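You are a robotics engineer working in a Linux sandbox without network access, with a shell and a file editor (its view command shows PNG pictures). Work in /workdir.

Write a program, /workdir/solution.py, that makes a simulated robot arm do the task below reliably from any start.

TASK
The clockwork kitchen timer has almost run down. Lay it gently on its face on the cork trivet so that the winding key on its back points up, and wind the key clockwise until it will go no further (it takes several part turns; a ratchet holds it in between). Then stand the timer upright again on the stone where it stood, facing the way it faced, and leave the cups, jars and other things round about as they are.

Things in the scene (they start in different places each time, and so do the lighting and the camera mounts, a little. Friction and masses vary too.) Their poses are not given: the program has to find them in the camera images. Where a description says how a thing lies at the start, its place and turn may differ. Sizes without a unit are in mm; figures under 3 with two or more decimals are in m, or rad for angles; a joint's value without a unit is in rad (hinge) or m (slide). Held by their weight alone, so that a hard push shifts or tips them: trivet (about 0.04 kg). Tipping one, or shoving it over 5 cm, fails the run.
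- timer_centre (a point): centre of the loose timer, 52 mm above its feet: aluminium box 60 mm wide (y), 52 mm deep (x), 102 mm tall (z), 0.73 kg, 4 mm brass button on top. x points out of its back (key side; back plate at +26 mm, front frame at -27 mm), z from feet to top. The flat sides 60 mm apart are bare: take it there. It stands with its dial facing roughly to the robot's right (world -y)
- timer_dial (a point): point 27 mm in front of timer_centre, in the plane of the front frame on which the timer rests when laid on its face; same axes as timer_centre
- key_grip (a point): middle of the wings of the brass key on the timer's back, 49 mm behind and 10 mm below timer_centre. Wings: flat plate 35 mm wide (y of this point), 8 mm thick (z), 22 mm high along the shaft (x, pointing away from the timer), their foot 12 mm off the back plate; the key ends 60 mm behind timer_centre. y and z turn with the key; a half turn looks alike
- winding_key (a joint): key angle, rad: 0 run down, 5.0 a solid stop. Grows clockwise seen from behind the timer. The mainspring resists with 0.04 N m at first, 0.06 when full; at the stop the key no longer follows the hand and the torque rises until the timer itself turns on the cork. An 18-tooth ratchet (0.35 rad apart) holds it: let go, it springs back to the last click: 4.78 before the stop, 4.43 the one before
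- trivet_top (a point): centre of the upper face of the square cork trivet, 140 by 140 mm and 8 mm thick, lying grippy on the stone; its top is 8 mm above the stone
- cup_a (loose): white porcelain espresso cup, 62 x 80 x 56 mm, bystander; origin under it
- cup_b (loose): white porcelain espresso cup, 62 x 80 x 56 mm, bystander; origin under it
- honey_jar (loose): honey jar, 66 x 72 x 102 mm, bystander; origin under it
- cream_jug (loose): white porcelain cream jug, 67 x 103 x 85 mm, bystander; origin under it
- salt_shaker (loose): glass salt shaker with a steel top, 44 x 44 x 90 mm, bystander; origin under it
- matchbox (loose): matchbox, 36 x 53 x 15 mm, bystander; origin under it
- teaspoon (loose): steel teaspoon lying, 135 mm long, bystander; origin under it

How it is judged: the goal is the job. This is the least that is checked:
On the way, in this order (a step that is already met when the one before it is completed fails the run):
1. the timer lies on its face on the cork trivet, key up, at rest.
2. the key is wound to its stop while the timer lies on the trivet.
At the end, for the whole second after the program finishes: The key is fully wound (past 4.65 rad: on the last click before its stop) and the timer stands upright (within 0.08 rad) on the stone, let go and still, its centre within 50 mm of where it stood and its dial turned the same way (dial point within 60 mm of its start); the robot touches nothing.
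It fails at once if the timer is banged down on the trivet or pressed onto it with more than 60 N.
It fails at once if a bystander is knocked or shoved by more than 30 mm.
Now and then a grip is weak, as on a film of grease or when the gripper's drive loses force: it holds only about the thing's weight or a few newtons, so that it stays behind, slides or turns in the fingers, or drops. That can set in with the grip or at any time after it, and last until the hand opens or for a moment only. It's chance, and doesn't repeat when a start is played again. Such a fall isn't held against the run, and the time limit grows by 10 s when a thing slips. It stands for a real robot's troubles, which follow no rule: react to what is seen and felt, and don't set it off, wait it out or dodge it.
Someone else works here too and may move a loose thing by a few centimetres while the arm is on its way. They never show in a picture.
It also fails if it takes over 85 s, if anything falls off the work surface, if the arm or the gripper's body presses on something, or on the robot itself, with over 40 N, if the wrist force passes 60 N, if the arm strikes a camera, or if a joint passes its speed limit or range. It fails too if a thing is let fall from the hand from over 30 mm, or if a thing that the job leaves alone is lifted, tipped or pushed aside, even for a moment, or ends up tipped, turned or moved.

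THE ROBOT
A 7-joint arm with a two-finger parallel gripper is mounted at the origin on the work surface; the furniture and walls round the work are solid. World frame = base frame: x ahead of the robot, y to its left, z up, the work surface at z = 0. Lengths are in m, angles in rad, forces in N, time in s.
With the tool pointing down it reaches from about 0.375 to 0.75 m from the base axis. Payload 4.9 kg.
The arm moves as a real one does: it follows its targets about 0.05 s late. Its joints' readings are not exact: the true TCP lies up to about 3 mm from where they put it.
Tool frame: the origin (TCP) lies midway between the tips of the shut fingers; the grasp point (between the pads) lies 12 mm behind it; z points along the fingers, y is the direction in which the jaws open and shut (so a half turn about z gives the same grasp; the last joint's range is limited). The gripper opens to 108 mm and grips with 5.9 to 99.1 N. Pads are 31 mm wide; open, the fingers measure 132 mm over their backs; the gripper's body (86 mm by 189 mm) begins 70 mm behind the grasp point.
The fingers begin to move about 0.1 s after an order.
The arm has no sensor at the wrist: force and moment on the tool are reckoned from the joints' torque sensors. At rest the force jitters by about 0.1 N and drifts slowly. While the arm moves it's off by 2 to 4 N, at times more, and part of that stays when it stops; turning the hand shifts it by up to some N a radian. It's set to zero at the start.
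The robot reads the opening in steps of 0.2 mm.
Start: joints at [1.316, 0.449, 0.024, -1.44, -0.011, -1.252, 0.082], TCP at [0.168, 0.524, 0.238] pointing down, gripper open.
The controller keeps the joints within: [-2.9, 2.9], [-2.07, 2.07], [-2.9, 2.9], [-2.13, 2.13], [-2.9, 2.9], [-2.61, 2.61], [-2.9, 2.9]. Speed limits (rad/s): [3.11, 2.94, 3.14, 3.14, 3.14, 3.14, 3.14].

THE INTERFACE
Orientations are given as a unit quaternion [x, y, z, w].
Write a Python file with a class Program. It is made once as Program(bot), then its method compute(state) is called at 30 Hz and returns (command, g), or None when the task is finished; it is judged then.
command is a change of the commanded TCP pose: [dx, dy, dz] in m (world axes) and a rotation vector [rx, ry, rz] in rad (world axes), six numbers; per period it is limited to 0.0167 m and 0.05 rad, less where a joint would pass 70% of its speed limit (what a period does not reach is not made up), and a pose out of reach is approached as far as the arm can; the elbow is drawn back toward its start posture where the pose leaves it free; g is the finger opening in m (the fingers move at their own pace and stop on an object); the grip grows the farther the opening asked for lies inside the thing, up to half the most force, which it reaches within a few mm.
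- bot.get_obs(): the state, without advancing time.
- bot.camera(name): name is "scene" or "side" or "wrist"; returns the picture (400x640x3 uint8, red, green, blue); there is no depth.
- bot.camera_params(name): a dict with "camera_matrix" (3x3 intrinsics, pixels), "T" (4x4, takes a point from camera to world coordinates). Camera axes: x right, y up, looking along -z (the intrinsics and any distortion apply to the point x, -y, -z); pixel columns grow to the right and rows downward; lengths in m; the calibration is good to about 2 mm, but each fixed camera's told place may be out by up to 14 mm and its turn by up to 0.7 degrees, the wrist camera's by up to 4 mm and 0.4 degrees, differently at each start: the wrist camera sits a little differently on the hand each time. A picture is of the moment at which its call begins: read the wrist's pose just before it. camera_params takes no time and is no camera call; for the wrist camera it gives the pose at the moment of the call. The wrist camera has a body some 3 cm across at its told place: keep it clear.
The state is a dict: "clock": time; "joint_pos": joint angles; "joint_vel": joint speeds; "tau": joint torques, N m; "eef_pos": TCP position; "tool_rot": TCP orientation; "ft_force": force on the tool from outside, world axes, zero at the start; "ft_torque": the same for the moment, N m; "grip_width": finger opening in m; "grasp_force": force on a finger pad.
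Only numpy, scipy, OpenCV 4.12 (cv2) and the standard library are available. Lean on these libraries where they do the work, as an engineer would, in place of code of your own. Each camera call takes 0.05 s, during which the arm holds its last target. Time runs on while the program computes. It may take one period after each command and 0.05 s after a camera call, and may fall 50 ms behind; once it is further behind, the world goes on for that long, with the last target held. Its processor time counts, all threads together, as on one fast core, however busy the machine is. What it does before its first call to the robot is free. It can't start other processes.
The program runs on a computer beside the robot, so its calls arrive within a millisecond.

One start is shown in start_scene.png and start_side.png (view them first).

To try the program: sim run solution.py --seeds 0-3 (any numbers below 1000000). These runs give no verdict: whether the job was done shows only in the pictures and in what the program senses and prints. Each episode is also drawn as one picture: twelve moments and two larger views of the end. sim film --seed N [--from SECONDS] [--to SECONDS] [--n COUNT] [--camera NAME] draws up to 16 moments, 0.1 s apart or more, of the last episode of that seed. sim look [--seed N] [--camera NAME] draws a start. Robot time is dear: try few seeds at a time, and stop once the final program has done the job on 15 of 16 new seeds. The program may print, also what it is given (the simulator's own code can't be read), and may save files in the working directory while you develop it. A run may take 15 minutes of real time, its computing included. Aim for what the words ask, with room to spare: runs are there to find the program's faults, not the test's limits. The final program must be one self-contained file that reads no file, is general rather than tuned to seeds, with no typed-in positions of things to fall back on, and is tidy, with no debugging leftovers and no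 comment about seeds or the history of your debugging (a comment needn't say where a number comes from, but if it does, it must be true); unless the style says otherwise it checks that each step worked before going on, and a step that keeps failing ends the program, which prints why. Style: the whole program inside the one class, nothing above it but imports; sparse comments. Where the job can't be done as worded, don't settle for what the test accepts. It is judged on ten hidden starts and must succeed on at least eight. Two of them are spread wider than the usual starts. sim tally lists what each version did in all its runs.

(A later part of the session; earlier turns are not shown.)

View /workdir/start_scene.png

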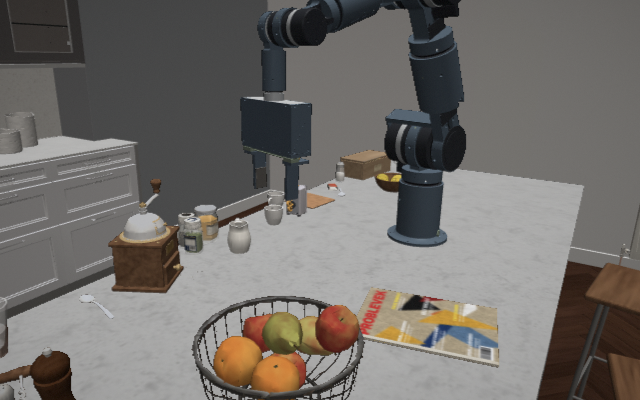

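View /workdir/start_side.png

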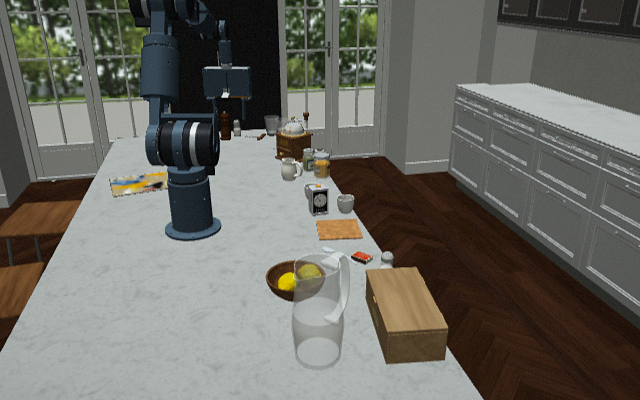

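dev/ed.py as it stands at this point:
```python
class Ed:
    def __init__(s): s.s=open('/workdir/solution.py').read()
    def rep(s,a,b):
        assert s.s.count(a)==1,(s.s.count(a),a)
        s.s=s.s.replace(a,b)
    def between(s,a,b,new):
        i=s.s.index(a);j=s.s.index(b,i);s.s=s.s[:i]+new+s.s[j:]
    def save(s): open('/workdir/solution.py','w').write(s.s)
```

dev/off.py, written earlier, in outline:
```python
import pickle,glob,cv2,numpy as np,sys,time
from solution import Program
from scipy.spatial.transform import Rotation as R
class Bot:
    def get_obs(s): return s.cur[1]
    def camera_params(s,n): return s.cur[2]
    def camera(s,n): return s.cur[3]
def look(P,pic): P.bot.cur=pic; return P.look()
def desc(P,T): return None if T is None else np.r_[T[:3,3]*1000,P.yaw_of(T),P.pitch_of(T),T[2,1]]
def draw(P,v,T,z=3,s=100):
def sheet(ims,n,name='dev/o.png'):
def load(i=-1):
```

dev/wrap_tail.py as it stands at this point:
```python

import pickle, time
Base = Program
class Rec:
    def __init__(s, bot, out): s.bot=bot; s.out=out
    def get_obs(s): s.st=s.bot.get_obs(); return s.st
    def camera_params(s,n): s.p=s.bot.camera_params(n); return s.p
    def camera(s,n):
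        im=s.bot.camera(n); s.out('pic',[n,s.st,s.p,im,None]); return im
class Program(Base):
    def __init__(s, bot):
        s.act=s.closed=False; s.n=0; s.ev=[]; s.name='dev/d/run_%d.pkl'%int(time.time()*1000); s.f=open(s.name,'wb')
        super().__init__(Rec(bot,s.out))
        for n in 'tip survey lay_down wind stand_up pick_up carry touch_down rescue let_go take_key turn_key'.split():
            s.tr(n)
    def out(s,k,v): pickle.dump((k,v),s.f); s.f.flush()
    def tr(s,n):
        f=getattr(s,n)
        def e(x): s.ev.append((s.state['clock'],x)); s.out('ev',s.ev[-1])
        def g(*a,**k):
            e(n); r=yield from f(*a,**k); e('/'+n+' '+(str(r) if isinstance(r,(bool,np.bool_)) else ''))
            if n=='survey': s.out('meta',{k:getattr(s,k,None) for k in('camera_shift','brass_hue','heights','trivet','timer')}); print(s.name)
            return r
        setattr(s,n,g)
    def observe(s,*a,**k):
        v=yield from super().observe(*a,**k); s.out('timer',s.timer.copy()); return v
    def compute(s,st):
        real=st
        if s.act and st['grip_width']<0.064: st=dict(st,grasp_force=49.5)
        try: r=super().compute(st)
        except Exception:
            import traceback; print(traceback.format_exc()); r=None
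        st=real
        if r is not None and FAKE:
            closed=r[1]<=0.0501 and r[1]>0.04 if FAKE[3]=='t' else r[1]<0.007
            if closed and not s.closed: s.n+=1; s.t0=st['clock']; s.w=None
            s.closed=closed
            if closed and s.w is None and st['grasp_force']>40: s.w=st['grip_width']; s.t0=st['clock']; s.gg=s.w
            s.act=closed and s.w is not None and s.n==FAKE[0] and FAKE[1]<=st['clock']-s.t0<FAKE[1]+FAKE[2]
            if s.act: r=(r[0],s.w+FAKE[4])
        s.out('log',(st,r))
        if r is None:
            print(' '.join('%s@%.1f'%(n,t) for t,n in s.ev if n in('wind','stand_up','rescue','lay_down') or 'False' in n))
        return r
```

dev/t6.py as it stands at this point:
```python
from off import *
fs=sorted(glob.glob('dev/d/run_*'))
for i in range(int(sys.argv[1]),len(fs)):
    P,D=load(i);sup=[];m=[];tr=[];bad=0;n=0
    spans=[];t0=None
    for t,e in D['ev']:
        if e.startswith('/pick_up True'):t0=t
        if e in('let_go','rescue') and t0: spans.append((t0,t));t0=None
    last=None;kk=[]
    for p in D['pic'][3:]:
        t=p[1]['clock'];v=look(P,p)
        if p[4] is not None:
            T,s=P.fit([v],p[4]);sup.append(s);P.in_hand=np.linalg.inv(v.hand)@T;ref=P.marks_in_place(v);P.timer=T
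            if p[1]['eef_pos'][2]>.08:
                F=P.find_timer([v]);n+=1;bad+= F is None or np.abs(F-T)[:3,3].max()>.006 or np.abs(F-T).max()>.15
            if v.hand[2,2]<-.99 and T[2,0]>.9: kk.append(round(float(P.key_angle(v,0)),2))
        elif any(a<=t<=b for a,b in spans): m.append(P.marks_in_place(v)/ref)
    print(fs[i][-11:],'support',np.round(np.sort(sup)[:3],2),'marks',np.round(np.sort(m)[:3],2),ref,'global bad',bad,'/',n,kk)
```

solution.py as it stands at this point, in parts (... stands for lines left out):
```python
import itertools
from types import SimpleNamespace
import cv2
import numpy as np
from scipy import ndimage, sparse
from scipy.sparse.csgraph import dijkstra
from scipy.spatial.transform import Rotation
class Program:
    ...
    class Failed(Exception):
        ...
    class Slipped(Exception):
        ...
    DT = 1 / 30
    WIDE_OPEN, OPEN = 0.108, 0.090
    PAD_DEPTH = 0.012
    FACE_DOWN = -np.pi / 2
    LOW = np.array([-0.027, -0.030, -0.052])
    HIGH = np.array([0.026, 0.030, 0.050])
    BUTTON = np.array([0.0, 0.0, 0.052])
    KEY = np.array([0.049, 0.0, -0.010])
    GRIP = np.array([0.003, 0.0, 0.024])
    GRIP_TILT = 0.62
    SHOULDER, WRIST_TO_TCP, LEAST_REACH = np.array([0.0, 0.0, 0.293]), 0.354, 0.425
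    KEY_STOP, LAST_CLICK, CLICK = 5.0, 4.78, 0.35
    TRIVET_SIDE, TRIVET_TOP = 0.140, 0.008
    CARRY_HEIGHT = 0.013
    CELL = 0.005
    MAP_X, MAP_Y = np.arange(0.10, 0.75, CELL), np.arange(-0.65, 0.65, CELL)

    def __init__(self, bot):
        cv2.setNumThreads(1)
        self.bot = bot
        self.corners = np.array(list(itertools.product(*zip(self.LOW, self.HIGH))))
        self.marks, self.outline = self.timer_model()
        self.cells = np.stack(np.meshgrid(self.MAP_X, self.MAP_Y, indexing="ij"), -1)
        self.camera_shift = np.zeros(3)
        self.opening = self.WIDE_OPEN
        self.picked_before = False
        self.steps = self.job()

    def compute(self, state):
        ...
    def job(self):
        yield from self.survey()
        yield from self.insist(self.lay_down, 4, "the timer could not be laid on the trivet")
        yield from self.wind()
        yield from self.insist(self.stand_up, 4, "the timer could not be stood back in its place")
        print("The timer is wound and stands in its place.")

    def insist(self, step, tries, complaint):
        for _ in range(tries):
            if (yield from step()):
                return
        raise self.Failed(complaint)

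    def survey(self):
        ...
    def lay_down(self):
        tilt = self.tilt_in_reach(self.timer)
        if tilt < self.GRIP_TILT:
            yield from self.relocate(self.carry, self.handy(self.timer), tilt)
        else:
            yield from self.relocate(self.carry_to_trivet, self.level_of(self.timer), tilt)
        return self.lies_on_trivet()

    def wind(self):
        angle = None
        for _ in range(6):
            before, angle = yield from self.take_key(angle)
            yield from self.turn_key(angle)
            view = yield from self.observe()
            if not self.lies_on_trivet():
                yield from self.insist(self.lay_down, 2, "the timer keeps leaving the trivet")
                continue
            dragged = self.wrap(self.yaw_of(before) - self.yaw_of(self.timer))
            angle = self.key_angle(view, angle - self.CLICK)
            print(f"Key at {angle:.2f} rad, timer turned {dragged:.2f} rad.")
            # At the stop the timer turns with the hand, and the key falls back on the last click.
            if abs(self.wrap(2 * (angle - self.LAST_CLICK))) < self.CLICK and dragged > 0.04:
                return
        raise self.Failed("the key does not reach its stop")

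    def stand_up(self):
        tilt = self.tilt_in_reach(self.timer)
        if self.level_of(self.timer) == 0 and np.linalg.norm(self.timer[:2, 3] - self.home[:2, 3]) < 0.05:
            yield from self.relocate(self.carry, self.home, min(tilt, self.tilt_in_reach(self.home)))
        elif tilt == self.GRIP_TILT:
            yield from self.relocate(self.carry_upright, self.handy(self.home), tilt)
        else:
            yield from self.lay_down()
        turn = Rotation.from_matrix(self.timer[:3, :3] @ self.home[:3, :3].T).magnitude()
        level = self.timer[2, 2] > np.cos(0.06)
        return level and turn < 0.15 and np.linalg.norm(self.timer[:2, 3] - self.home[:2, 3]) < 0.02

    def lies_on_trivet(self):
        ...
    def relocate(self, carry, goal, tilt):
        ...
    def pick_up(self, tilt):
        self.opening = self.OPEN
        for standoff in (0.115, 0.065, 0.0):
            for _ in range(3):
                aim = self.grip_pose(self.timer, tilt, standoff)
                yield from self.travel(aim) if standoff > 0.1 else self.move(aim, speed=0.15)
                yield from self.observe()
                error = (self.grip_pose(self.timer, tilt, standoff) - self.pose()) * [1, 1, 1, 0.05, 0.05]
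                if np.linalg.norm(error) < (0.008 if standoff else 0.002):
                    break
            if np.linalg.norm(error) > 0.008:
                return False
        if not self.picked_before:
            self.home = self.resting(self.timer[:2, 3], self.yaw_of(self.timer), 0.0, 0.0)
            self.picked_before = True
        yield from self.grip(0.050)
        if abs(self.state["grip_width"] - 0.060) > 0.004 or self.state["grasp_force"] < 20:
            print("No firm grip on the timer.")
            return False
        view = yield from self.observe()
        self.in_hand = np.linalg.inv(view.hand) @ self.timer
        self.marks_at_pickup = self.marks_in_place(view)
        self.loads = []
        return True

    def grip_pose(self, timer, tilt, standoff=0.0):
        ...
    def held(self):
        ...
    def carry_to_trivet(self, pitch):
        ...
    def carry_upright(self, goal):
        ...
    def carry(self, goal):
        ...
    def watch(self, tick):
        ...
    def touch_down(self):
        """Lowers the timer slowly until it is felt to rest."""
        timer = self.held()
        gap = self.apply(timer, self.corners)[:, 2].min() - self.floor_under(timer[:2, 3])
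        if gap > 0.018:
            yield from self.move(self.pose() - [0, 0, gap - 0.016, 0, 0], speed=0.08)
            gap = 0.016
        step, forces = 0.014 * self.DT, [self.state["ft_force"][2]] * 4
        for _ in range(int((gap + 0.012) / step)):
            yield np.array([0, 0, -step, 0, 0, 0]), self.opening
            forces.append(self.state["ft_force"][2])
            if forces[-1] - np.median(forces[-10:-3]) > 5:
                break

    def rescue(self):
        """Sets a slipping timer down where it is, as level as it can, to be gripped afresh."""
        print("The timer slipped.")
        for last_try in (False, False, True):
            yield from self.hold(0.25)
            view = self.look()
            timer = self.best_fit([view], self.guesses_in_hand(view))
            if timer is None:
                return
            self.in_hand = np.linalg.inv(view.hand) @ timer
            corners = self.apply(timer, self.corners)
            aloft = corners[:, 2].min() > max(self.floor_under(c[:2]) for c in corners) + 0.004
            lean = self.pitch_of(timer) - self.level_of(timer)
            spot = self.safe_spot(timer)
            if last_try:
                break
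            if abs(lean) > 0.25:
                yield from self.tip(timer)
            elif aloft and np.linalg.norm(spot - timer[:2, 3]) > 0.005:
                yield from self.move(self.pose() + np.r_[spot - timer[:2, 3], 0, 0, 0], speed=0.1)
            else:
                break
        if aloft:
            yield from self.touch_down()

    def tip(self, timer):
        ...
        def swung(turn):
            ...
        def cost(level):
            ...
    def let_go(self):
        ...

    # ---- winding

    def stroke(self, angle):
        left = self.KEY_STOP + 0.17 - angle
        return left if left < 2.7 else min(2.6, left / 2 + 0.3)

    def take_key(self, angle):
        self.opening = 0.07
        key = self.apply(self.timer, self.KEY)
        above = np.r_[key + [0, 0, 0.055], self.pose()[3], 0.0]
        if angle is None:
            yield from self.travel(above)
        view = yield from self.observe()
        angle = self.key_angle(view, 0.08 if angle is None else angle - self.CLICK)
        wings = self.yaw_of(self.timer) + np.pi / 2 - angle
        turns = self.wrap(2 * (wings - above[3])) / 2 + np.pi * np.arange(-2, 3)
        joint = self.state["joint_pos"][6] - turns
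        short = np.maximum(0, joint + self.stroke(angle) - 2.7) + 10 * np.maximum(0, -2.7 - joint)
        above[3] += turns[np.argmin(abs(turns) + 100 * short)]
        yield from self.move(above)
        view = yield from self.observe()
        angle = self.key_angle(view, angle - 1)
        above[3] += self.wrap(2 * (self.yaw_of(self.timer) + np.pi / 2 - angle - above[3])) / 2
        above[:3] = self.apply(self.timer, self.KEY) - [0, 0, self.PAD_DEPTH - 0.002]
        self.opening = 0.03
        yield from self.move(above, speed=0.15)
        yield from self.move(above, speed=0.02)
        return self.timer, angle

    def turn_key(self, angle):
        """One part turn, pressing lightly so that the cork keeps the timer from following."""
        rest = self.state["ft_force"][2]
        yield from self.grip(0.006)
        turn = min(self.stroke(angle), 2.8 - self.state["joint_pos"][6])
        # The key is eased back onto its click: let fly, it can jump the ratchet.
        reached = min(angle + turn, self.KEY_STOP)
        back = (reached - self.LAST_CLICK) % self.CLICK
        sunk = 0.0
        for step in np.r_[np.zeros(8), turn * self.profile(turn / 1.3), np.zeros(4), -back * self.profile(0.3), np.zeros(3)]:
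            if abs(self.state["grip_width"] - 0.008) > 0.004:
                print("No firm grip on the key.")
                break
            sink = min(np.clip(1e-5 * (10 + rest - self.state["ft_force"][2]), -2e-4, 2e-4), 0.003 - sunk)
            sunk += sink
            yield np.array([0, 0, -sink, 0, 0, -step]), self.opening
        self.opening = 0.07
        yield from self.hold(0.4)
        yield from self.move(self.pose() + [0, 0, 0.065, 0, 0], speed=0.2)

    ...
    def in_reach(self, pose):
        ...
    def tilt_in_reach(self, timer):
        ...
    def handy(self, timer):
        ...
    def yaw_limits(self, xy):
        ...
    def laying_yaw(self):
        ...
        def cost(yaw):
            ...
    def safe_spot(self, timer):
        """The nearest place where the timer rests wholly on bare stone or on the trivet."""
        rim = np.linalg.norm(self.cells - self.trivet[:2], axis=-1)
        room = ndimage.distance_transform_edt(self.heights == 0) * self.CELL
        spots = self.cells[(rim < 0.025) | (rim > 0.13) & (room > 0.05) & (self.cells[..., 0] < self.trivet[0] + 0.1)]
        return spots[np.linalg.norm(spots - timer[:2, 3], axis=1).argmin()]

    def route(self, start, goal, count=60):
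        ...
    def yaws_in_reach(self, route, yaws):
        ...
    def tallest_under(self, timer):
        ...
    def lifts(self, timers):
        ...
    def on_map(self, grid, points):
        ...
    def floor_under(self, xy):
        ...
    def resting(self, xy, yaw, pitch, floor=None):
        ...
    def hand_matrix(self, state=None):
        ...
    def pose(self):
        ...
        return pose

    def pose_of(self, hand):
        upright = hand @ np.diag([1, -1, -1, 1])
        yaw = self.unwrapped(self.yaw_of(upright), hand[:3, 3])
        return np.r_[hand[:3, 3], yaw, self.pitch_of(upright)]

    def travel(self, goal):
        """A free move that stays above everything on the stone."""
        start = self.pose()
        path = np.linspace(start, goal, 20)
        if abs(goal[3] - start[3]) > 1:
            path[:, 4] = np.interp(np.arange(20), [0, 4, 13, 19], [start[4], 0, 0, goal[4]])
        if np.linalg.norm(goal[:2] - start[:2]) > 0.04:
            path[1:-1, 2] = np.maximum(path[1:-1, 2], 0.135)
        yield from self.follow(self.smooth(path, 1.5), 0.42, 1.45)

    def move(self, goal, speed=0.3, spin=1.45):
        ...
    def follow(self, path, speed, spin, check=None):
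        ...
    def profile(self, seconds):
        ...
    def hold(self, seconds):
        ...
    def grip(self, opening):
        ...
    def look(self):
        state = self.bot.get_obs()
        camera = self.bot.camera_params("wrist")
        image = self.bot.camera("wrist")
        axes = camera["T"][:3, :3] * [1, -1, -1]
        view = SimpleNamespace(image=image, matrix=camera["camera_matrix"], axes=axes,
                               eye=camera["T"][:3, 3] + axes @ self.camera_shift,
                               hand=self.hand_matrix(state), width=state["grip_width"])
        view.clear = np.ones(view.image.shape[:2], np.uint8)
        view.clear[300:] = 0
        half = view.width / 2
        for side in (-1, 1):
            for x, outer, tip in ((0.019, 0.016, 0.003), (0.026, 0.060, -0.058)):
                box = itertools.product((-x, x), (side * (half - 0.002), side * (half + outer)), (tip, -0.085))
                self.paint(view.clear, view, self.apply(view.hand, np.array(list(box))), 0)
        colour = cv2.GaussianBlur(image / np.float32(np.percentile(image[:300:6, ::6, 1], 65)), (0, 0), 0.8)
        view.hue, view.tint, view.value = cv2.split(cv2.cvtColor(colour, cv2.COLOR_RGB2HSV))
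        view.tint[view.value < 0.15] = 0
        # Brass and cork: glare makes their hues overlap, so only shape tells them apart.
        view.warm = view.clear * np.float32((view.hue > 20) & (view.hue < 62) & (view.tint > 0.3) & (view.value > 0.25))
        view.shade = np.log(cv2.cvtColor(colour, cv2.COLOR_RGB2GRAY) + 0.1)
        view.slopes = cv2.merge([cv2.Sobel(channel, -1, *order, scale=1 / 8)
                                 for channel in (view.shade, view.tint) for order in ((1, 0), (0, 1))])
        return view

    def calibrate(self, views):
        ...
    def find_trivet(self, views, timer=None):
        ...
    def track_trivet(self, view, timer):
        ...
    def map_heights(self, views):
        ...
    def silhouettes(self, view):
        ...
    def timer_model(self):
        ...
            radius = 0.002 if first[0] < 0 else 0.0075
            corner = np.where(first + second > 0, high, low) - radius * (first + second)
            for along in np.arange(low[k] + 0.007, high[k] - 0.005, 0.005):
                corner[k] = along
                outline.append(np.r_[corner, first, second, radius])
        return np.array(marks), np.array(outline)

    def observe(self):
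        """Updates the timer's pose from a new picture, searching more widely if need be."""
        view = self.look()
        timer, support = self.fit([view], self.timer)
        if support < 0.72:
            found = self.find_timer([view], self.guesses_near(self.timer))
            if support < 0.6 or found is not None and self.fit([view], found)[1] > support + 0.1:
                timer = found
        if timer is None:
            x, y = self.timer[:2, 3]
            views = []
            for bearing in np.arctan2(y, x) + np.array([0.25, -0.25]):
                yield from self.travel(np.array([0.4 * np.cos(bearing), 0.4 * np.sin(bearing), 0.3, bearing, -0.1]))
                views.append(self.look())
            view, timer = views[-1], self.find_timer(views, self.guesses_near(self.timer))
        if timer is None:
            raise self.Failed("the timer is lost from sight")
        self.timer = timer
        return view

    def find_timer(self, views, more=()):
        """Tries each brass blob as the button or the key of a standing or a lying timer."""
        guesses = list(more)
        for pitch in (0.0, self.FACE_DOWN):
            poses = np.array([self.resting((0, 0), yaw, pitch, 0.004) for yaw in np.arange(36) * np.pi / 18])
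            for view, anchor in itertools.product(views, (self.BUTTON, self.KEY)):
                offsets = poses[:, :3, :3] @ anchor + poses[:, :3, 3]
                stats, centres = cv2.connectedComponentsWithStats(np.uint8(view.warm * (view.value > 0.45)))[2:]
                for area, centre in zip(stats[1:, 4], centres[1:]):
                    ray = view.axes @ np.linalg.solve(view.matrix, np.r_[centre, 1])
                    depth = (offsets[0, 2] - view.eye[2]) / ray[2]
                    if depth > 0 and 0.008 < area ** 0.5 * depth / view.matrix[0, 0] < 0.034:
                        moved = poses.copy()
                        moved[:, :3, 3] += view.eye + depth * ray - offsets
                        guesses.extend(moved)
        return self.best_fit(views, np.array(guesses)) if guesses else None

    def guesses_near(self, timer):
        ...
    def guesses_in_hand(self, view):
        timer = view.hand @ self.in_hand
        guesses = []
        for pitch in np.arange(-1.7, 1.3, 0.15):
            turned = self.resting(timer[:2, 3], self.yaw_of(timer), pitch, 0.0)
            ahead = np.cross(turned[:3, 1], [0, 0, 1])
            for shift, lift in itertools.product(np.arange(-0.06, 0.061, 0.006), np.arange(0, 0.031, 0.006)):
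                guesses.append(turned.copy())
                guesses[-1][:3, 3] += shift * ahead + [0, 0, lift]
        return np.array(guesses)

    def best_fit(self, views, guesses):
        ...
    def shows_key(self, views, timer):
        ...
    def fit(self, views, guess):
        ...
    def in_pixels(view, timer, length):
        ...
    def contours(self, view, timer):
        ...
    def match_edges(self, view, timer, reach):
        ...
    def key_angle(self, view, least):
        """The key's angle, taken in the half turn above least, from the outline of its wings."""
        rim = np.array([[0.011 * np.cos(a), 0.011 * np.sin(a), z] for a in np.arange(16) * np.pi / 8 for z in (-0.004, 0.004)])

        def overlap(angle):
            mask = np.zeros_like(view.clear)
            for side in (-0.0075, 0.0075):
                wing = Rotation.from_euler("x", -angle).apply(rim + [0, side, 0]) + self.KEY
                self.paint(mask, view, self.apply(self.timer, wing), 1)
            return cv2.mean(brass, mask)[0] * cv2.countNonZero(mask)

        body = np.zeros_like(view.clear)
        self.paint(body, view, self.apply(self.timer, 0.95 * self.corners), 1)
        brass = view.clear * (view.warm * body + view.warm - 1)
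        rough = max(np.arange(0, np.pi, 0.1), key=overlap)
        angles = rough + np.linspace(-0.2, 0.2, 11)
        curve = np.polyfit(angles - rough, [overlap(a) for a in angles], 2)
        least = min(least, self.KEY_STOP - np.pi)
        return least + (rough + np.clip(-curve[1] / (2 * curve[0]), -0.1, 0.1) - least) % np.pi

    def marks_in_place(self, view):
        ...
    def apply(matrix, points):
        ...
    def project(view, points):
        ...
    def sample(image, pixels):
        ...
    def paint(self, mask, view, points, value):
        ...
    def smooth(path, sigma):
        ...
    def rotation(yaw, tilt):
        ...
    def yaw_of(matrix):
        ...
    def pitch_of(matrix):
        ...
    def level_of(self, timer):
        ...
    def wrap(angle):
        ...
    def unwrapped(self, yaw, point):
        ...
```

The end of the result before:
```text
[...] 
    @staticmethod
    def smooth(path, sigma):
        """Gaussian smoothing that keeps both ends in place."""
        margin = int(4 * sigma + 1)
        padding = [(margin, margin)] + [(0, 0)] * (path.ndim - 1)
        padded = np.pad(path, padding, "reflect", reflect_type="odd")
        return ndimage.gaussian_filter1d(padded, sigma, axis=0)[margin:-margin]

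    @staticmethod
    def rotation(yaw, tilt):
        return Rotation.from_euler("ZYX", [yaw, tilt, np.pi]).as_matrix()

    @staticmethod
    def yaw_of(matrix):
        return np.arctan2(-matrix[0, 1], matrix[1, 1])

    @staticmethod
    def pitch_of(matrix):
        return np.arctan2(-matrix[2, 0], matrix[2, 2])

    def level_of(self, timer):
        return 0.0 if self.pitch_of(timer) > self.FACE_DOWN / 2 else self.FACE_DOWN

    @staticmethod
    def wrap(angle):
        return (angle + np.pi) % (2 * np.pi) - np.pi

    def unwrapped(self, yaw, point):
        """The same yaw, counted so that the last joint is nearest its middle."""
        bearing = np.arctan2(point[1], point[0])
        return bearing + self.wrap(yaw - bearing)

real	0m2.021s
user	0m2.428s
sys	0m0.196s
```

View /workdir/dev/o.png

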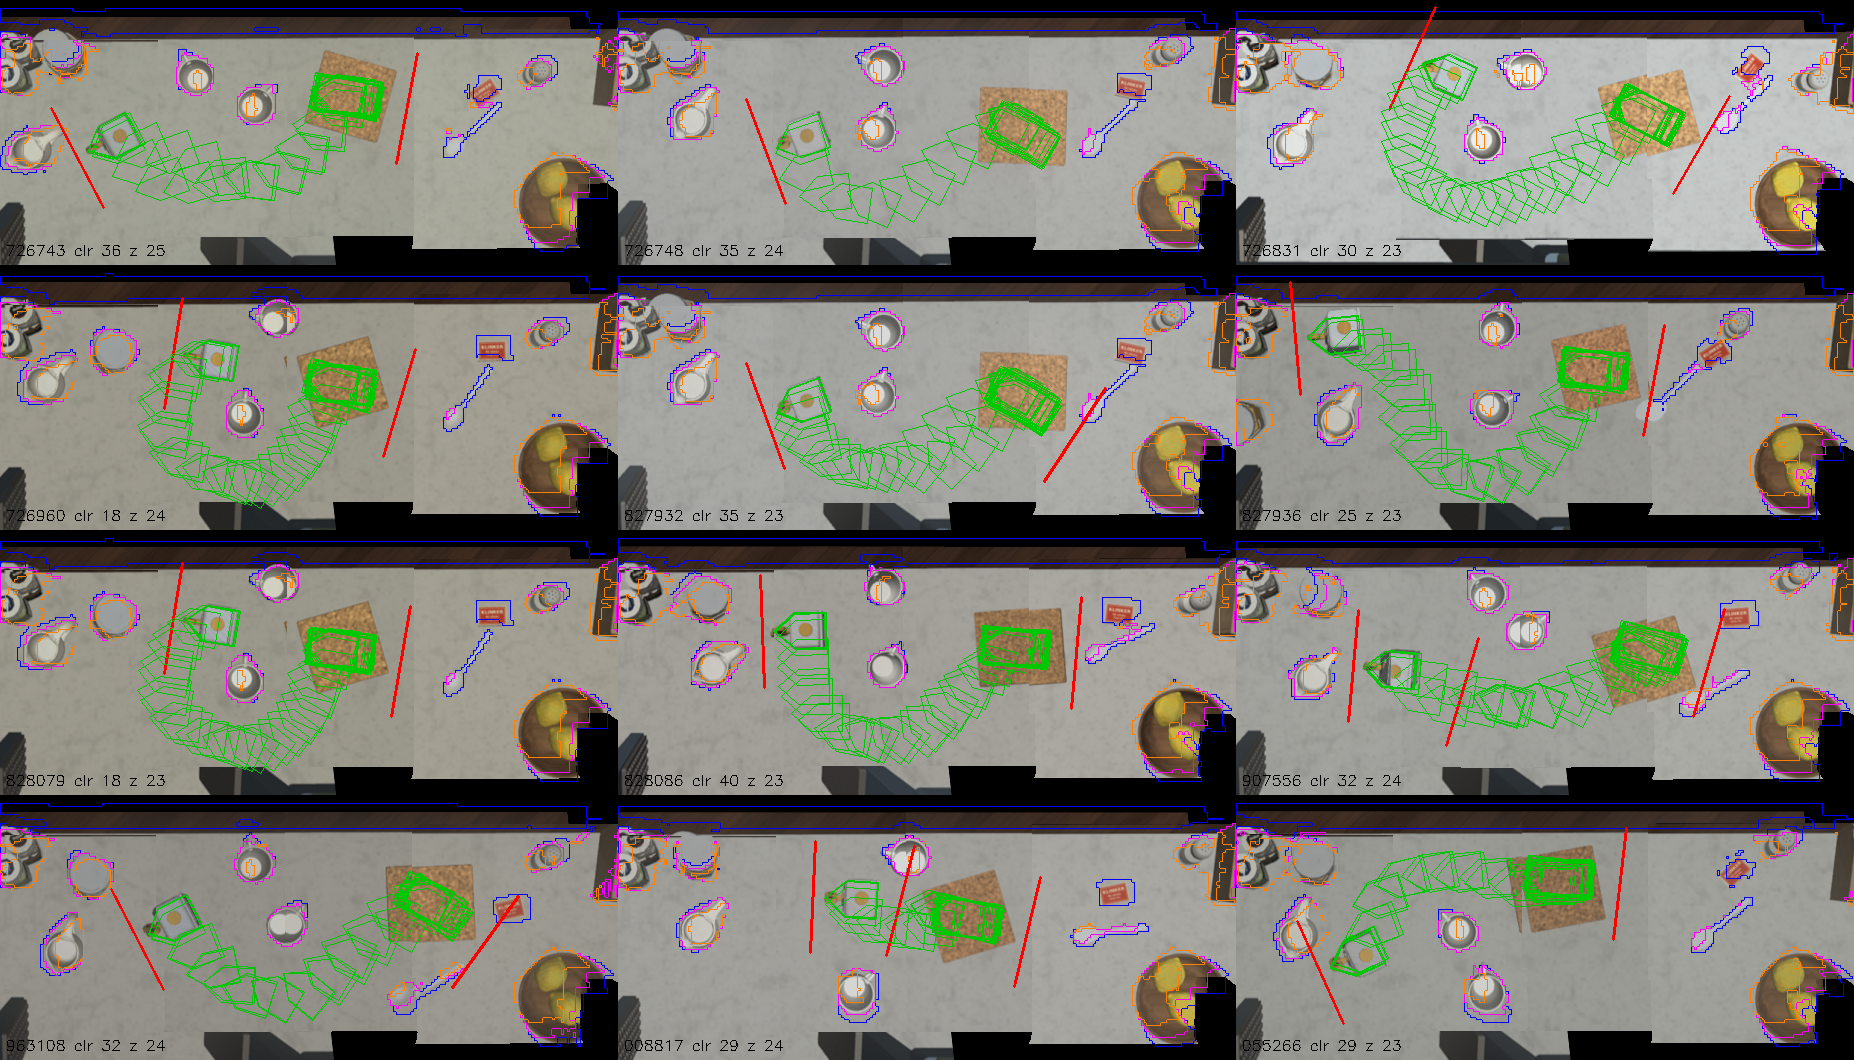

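```bash
cd /workdir; python3 - <<'E'
import sys;sys.path.insert(0,'dev')
from ed import Ed
e=Ed();rep=e.rep
rep("        self.picked_before = False\n","        self.home = None\n")
rep("        if not self.picked_before:\n","        if self.home is None:\n")
rep("            self.picked_before = True\n","")
e.between("        yield from self.insist(self.lay_down, 4","    def insist(",'''        for _ in range(2):
            yield from self.insist(self.lay_down, 4, "the timer could not be laid on the trivet")
            yield from self.wind()
            yield from self.insist(self.stand_up, 5, "the timer could not be stood back in its place")
            if self.key_angle(self.look(), self.LAST_CLICK) > self.LAST_CLICK - 0.25:
                print("The timer is wound and stands in its place.")
                return
        raise self.Failed("the key does not stay on its last click")

''')
e.between("    def wind(","    def stand_up(",'''    def wind(self):
        angle = self.FIRST_CLICK + 0.2
        for _ in range(6):
            angle = yield from self.take_key(angle)
            before = self.yaw_of(self.timer)
            yield from self.turn_key(angle)
            view = yield from self.locate()
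            if not self.lies_on_trivet():
                yield from self.insist(self.lay_down, 2, "the timer keeps leaving the trivet")
                continue
            dragged = self.wrap(before - self.yaw_of(self.timer))
            angle = self.key_angle(view, angle - self.CLICK)
            print(f"Key at {angle:.2f} rad, timer turned {dragged:.2f} rad.")
            # At the stop the timer turns with the hand, and the key falls back on the last click.
            if angle > self.LAST_CLICK - self.CLICK / 2 and dragged > 0.04:
                return
        raise self.Failed("the key does not reach its stop")

''')
rep("KEY_STOP, LAST_CLICK, CLICK = 5.0, 4.78, 0.35","KEY_STOP, FIRST_CLICK, LAST_CLICK, CLICK = 5.0, 0.24, 4.78, 0.349")
rep("turn < 0.15 and","turn < 0.08 and")
rep("""                yield from self.observe()
                error =""","""                if self.observe() is None:
                    return False
                error =""")
rep("""        view = yield from self.observe()
        self.in_hand =""","""        view = self.observe()
        if view is None:
            return False
        self.in_hand =""")
rep("""        for _ in range(int((gap + 0.012) / step)):
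""","""        for height in np.arange(gap, -0.012, -step):
""")
rep("np.median(forces[-10:-3]) > 5:","np.median(forces[-10:-3]) > (7 if height < 0.005 else 11):")
rep("""            if timer is None:
                return
            self.in_hand""","""            if timer is None:
                aloft = self.state["grasp_force"] > 1
                break
            self.in_hand""")
rep("if abs(lean) > 0.25:","if abs(lean) > 0.12:")
rep("        view = yield from self.observe()\n        if np.linalg.norm(self.timer","        view = yield from self.locate()\n        if np.linalg.norm(self.timer")
e.between("    def take_key(","    def turn_key(",'''    def take_key(self, angle):
        """Brings the open fingers down on either side of the key's wings; returns the key's angle."""
        self.opening = 0.07
        least, turn, angle = angle - self.CLICK, 0.0, None
        for _ in range(5):
            pose = self.pose()
            above = np.r_[self.apply(self.timer, self.KEY) + [0, 0, 0.055], pose[3] + turn, 0.0]
            if np.linalg.norm(above - pose) > 0.01:
                yield from self.travel(above)
            view = yield from self.locate()
            earlier, angle = angle, self.key_angle(view, least)
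            turn = self.turn_to_wings(angle)
            pose = self.pose()
            key = self.apply(self.timer, self.KEY)
            if earlier and abs(angle - earlier) < 0.1 and abs(turn) < 0.1 and np.linalg.norm(key - pose[:3]) < 0.07:
                break
        else:
            raise self.Failed("the hand cannot be lined up with the key")
        self.opening = 0.03
        grip = np.r_[key - [0, 0, self.PAD_DEPTH - 0.002], pose[3] + turn, 0.0]
        yield from self.move(grip, speed=0.12)
        yield from self.move(grip, speed=0.02)
        return angle

    def turn_to_wings(self, angle):
        """The least turn of the hand that lines it up with the wings and leaves room for a stroke."""
        wings = self.yaw_of(self.timer) + np.pi / 2 - angle
        turns = self.wrap(2 * (wings - self.pose()[3])) / 2 + np.pi * np.arange(-2, 3)
        joint = self.state["joint_pos"][6] - turns
        lacking = np.maximum(0, joint + self.stroke(angle) - 2.7) + np.maximum(0, -2.7 - joint)
        return turns[np.argmin(abs(turns) + 15 * lacking)]

''')
rep("""        for step in np.r_[np.zeros(8), turn * self.profile(turn / 1.3), np.zeros(4), -back * self.profile(0.3), np.zeros(3)]:
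""","""        pause = np.zeros(4)
        for step in np.r_[pause, pause, turn * self.profile(turn / 1.3), pause, -back * self.profile(0.3), pause]:
""")
e.between("    def observe(","    def find_timer(",'''    def observe(self):
        """Updates the timer's pose from a new picture; returns the view, or None if it shows no timer."""
        view = self.look()
        timer, support = self.fit([view], self.timer)
        if support < 0.72:
            found = self.find_timer([view], self.guesses_near(self.timer))
            if support < 0.6 or found is not None and self.fit([view], found)[1] > support + 0.1:
                timer = found
        if timer is None:
            return None
        self.timer = timer
        return view

    def locate(self):
        """Observes the timer, from higher up if need be."""
        view = self.observe()
        bearing = np.arctan2(self.timer[1, 3], self.timer[0, 3])
        for yaw in bearing + np.array([0.0, 0.3, -0.3]):
            if view is None:
                yield from self.travel(np.array([0.38 * np.cos(yaw), 0.38 * np.sin(yaw), 0.3, yaw, -0.1]))
                view = self.observe()
        if view is None:
            raise self.Failed("the timer is lost from sight")
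        return view

''')
rep("""        guesses = []
        for pitch in np.arange(-1.7""","""        lifts = np.arange(0, self.apply(timer, self.corners)[:, 2].min() + 0.01, 0.006)
        guesses = []
        for pitch in np.arange(-1.7""")
rep("np.arange(0, 0.031, 0.006))","lifts)")
rep(" & (room > 0.05) & (self.cells[..., 0] < self.trivet[0] + 0.1)]"," & (room > 0.05)]")
rep("(view.tint > 0.3) & (view.value > 0.25))","(view.tint > 0.27) & (view.value > 0.25))")
rep("        angles = rough + np.linspace","        if overlap(rough) <= 0:\n            raise self.Failed(\"the key is not to be seen\")\n        angles = rough + np.linspace")
rep('''"""The key's angle, taken in the half turn above least, from the outline of its wings."""''','''"""The key's angle from the outline of its wings: in the half turn above least, and below the stop."""''')
e.save()
s=open('dev/wrap_tail.py').read()
s=s.replace("v=yield from super().observe(*a,**k); s.out('timer',s.timer.copy()); return v","v=super().observe(*a,**k); s.out('timer',s.timer.copy()) if v else print('not seen',s.state['clock']); return v")
s=s.replace("            if s.act: r=(r[0],s.w+FAKE[4])","""            if s.act and FAKE[4]>1:
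                s.gg+=np.clip(4e-6*(st['grasp_force']-FAKE[4]),-2e-5,2e-5) if st['grasp_force']<45 else 0; r=(r[0],s.gg)
            elif s.act: r=(r[0],s.w+FAKE[4])""")
open('dev/wrap_tail.py','w').write(s)
E
cat > dev/t11.py <<'E'
from off import *
fs=sorted(glob.glob('dev/d/run_*'))
for i in range(int(sys.argv[1]),len(fs)):
    P,D=load(i);o=[]
    if not any(e=='/stand_up True' for t,e in D['ev']): continue
    p=[p for p in D['pic'] if p[4] is not None][-1];v=look(P,p);P.timer=P.fit([v],p[4])[0]
    print(round(P.key_angle(v,4.78),2),end=' ')
E
python3 dev/t11.py 0; grep -n "def travel" -A12 solution.py; awk 'length>120{print FILENAME": "FNR": "length}' solution.py
```

```text
4.75 4.77 4.78 4.77 4.77 4.77 4.8 4.76 4.8 4.75 4.76 4.75 4.76 4.77 4.82 4.8 4.75 4.78 496:    def travel(self, goal):
497-        """A free move that stays above everything on the stone."""
498-        start = self.pose()
499-        path = np.linspace(start, goal, 20)
500-        if abs(goal[3] - start[3]) > 1:
501-            path[:, 4] = np.interp(np.arange(20), [0, 4, 13, 19], [start[4], 0, 0, goal[4]])
502-        if np.linalg.norm(goal[:2] - start[:2]) > 0.04:
503-            path[1:-1, 2] = np.maximum(path[1:-1, 2], 0.135)
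504-        yield from self.follow(self.smooth(path, 1.5), 0.42, 1.45)
505-
506-    def move(self, goal, speed=0.3, spin=1.45):
507-        yield from self.follow([goal], speed, spin)
508-
solution.py: 391: 124
solution.py: 567: 121
solution.py: 641: 134
solution.py: 732: 122
solution.py: 858: 127
```

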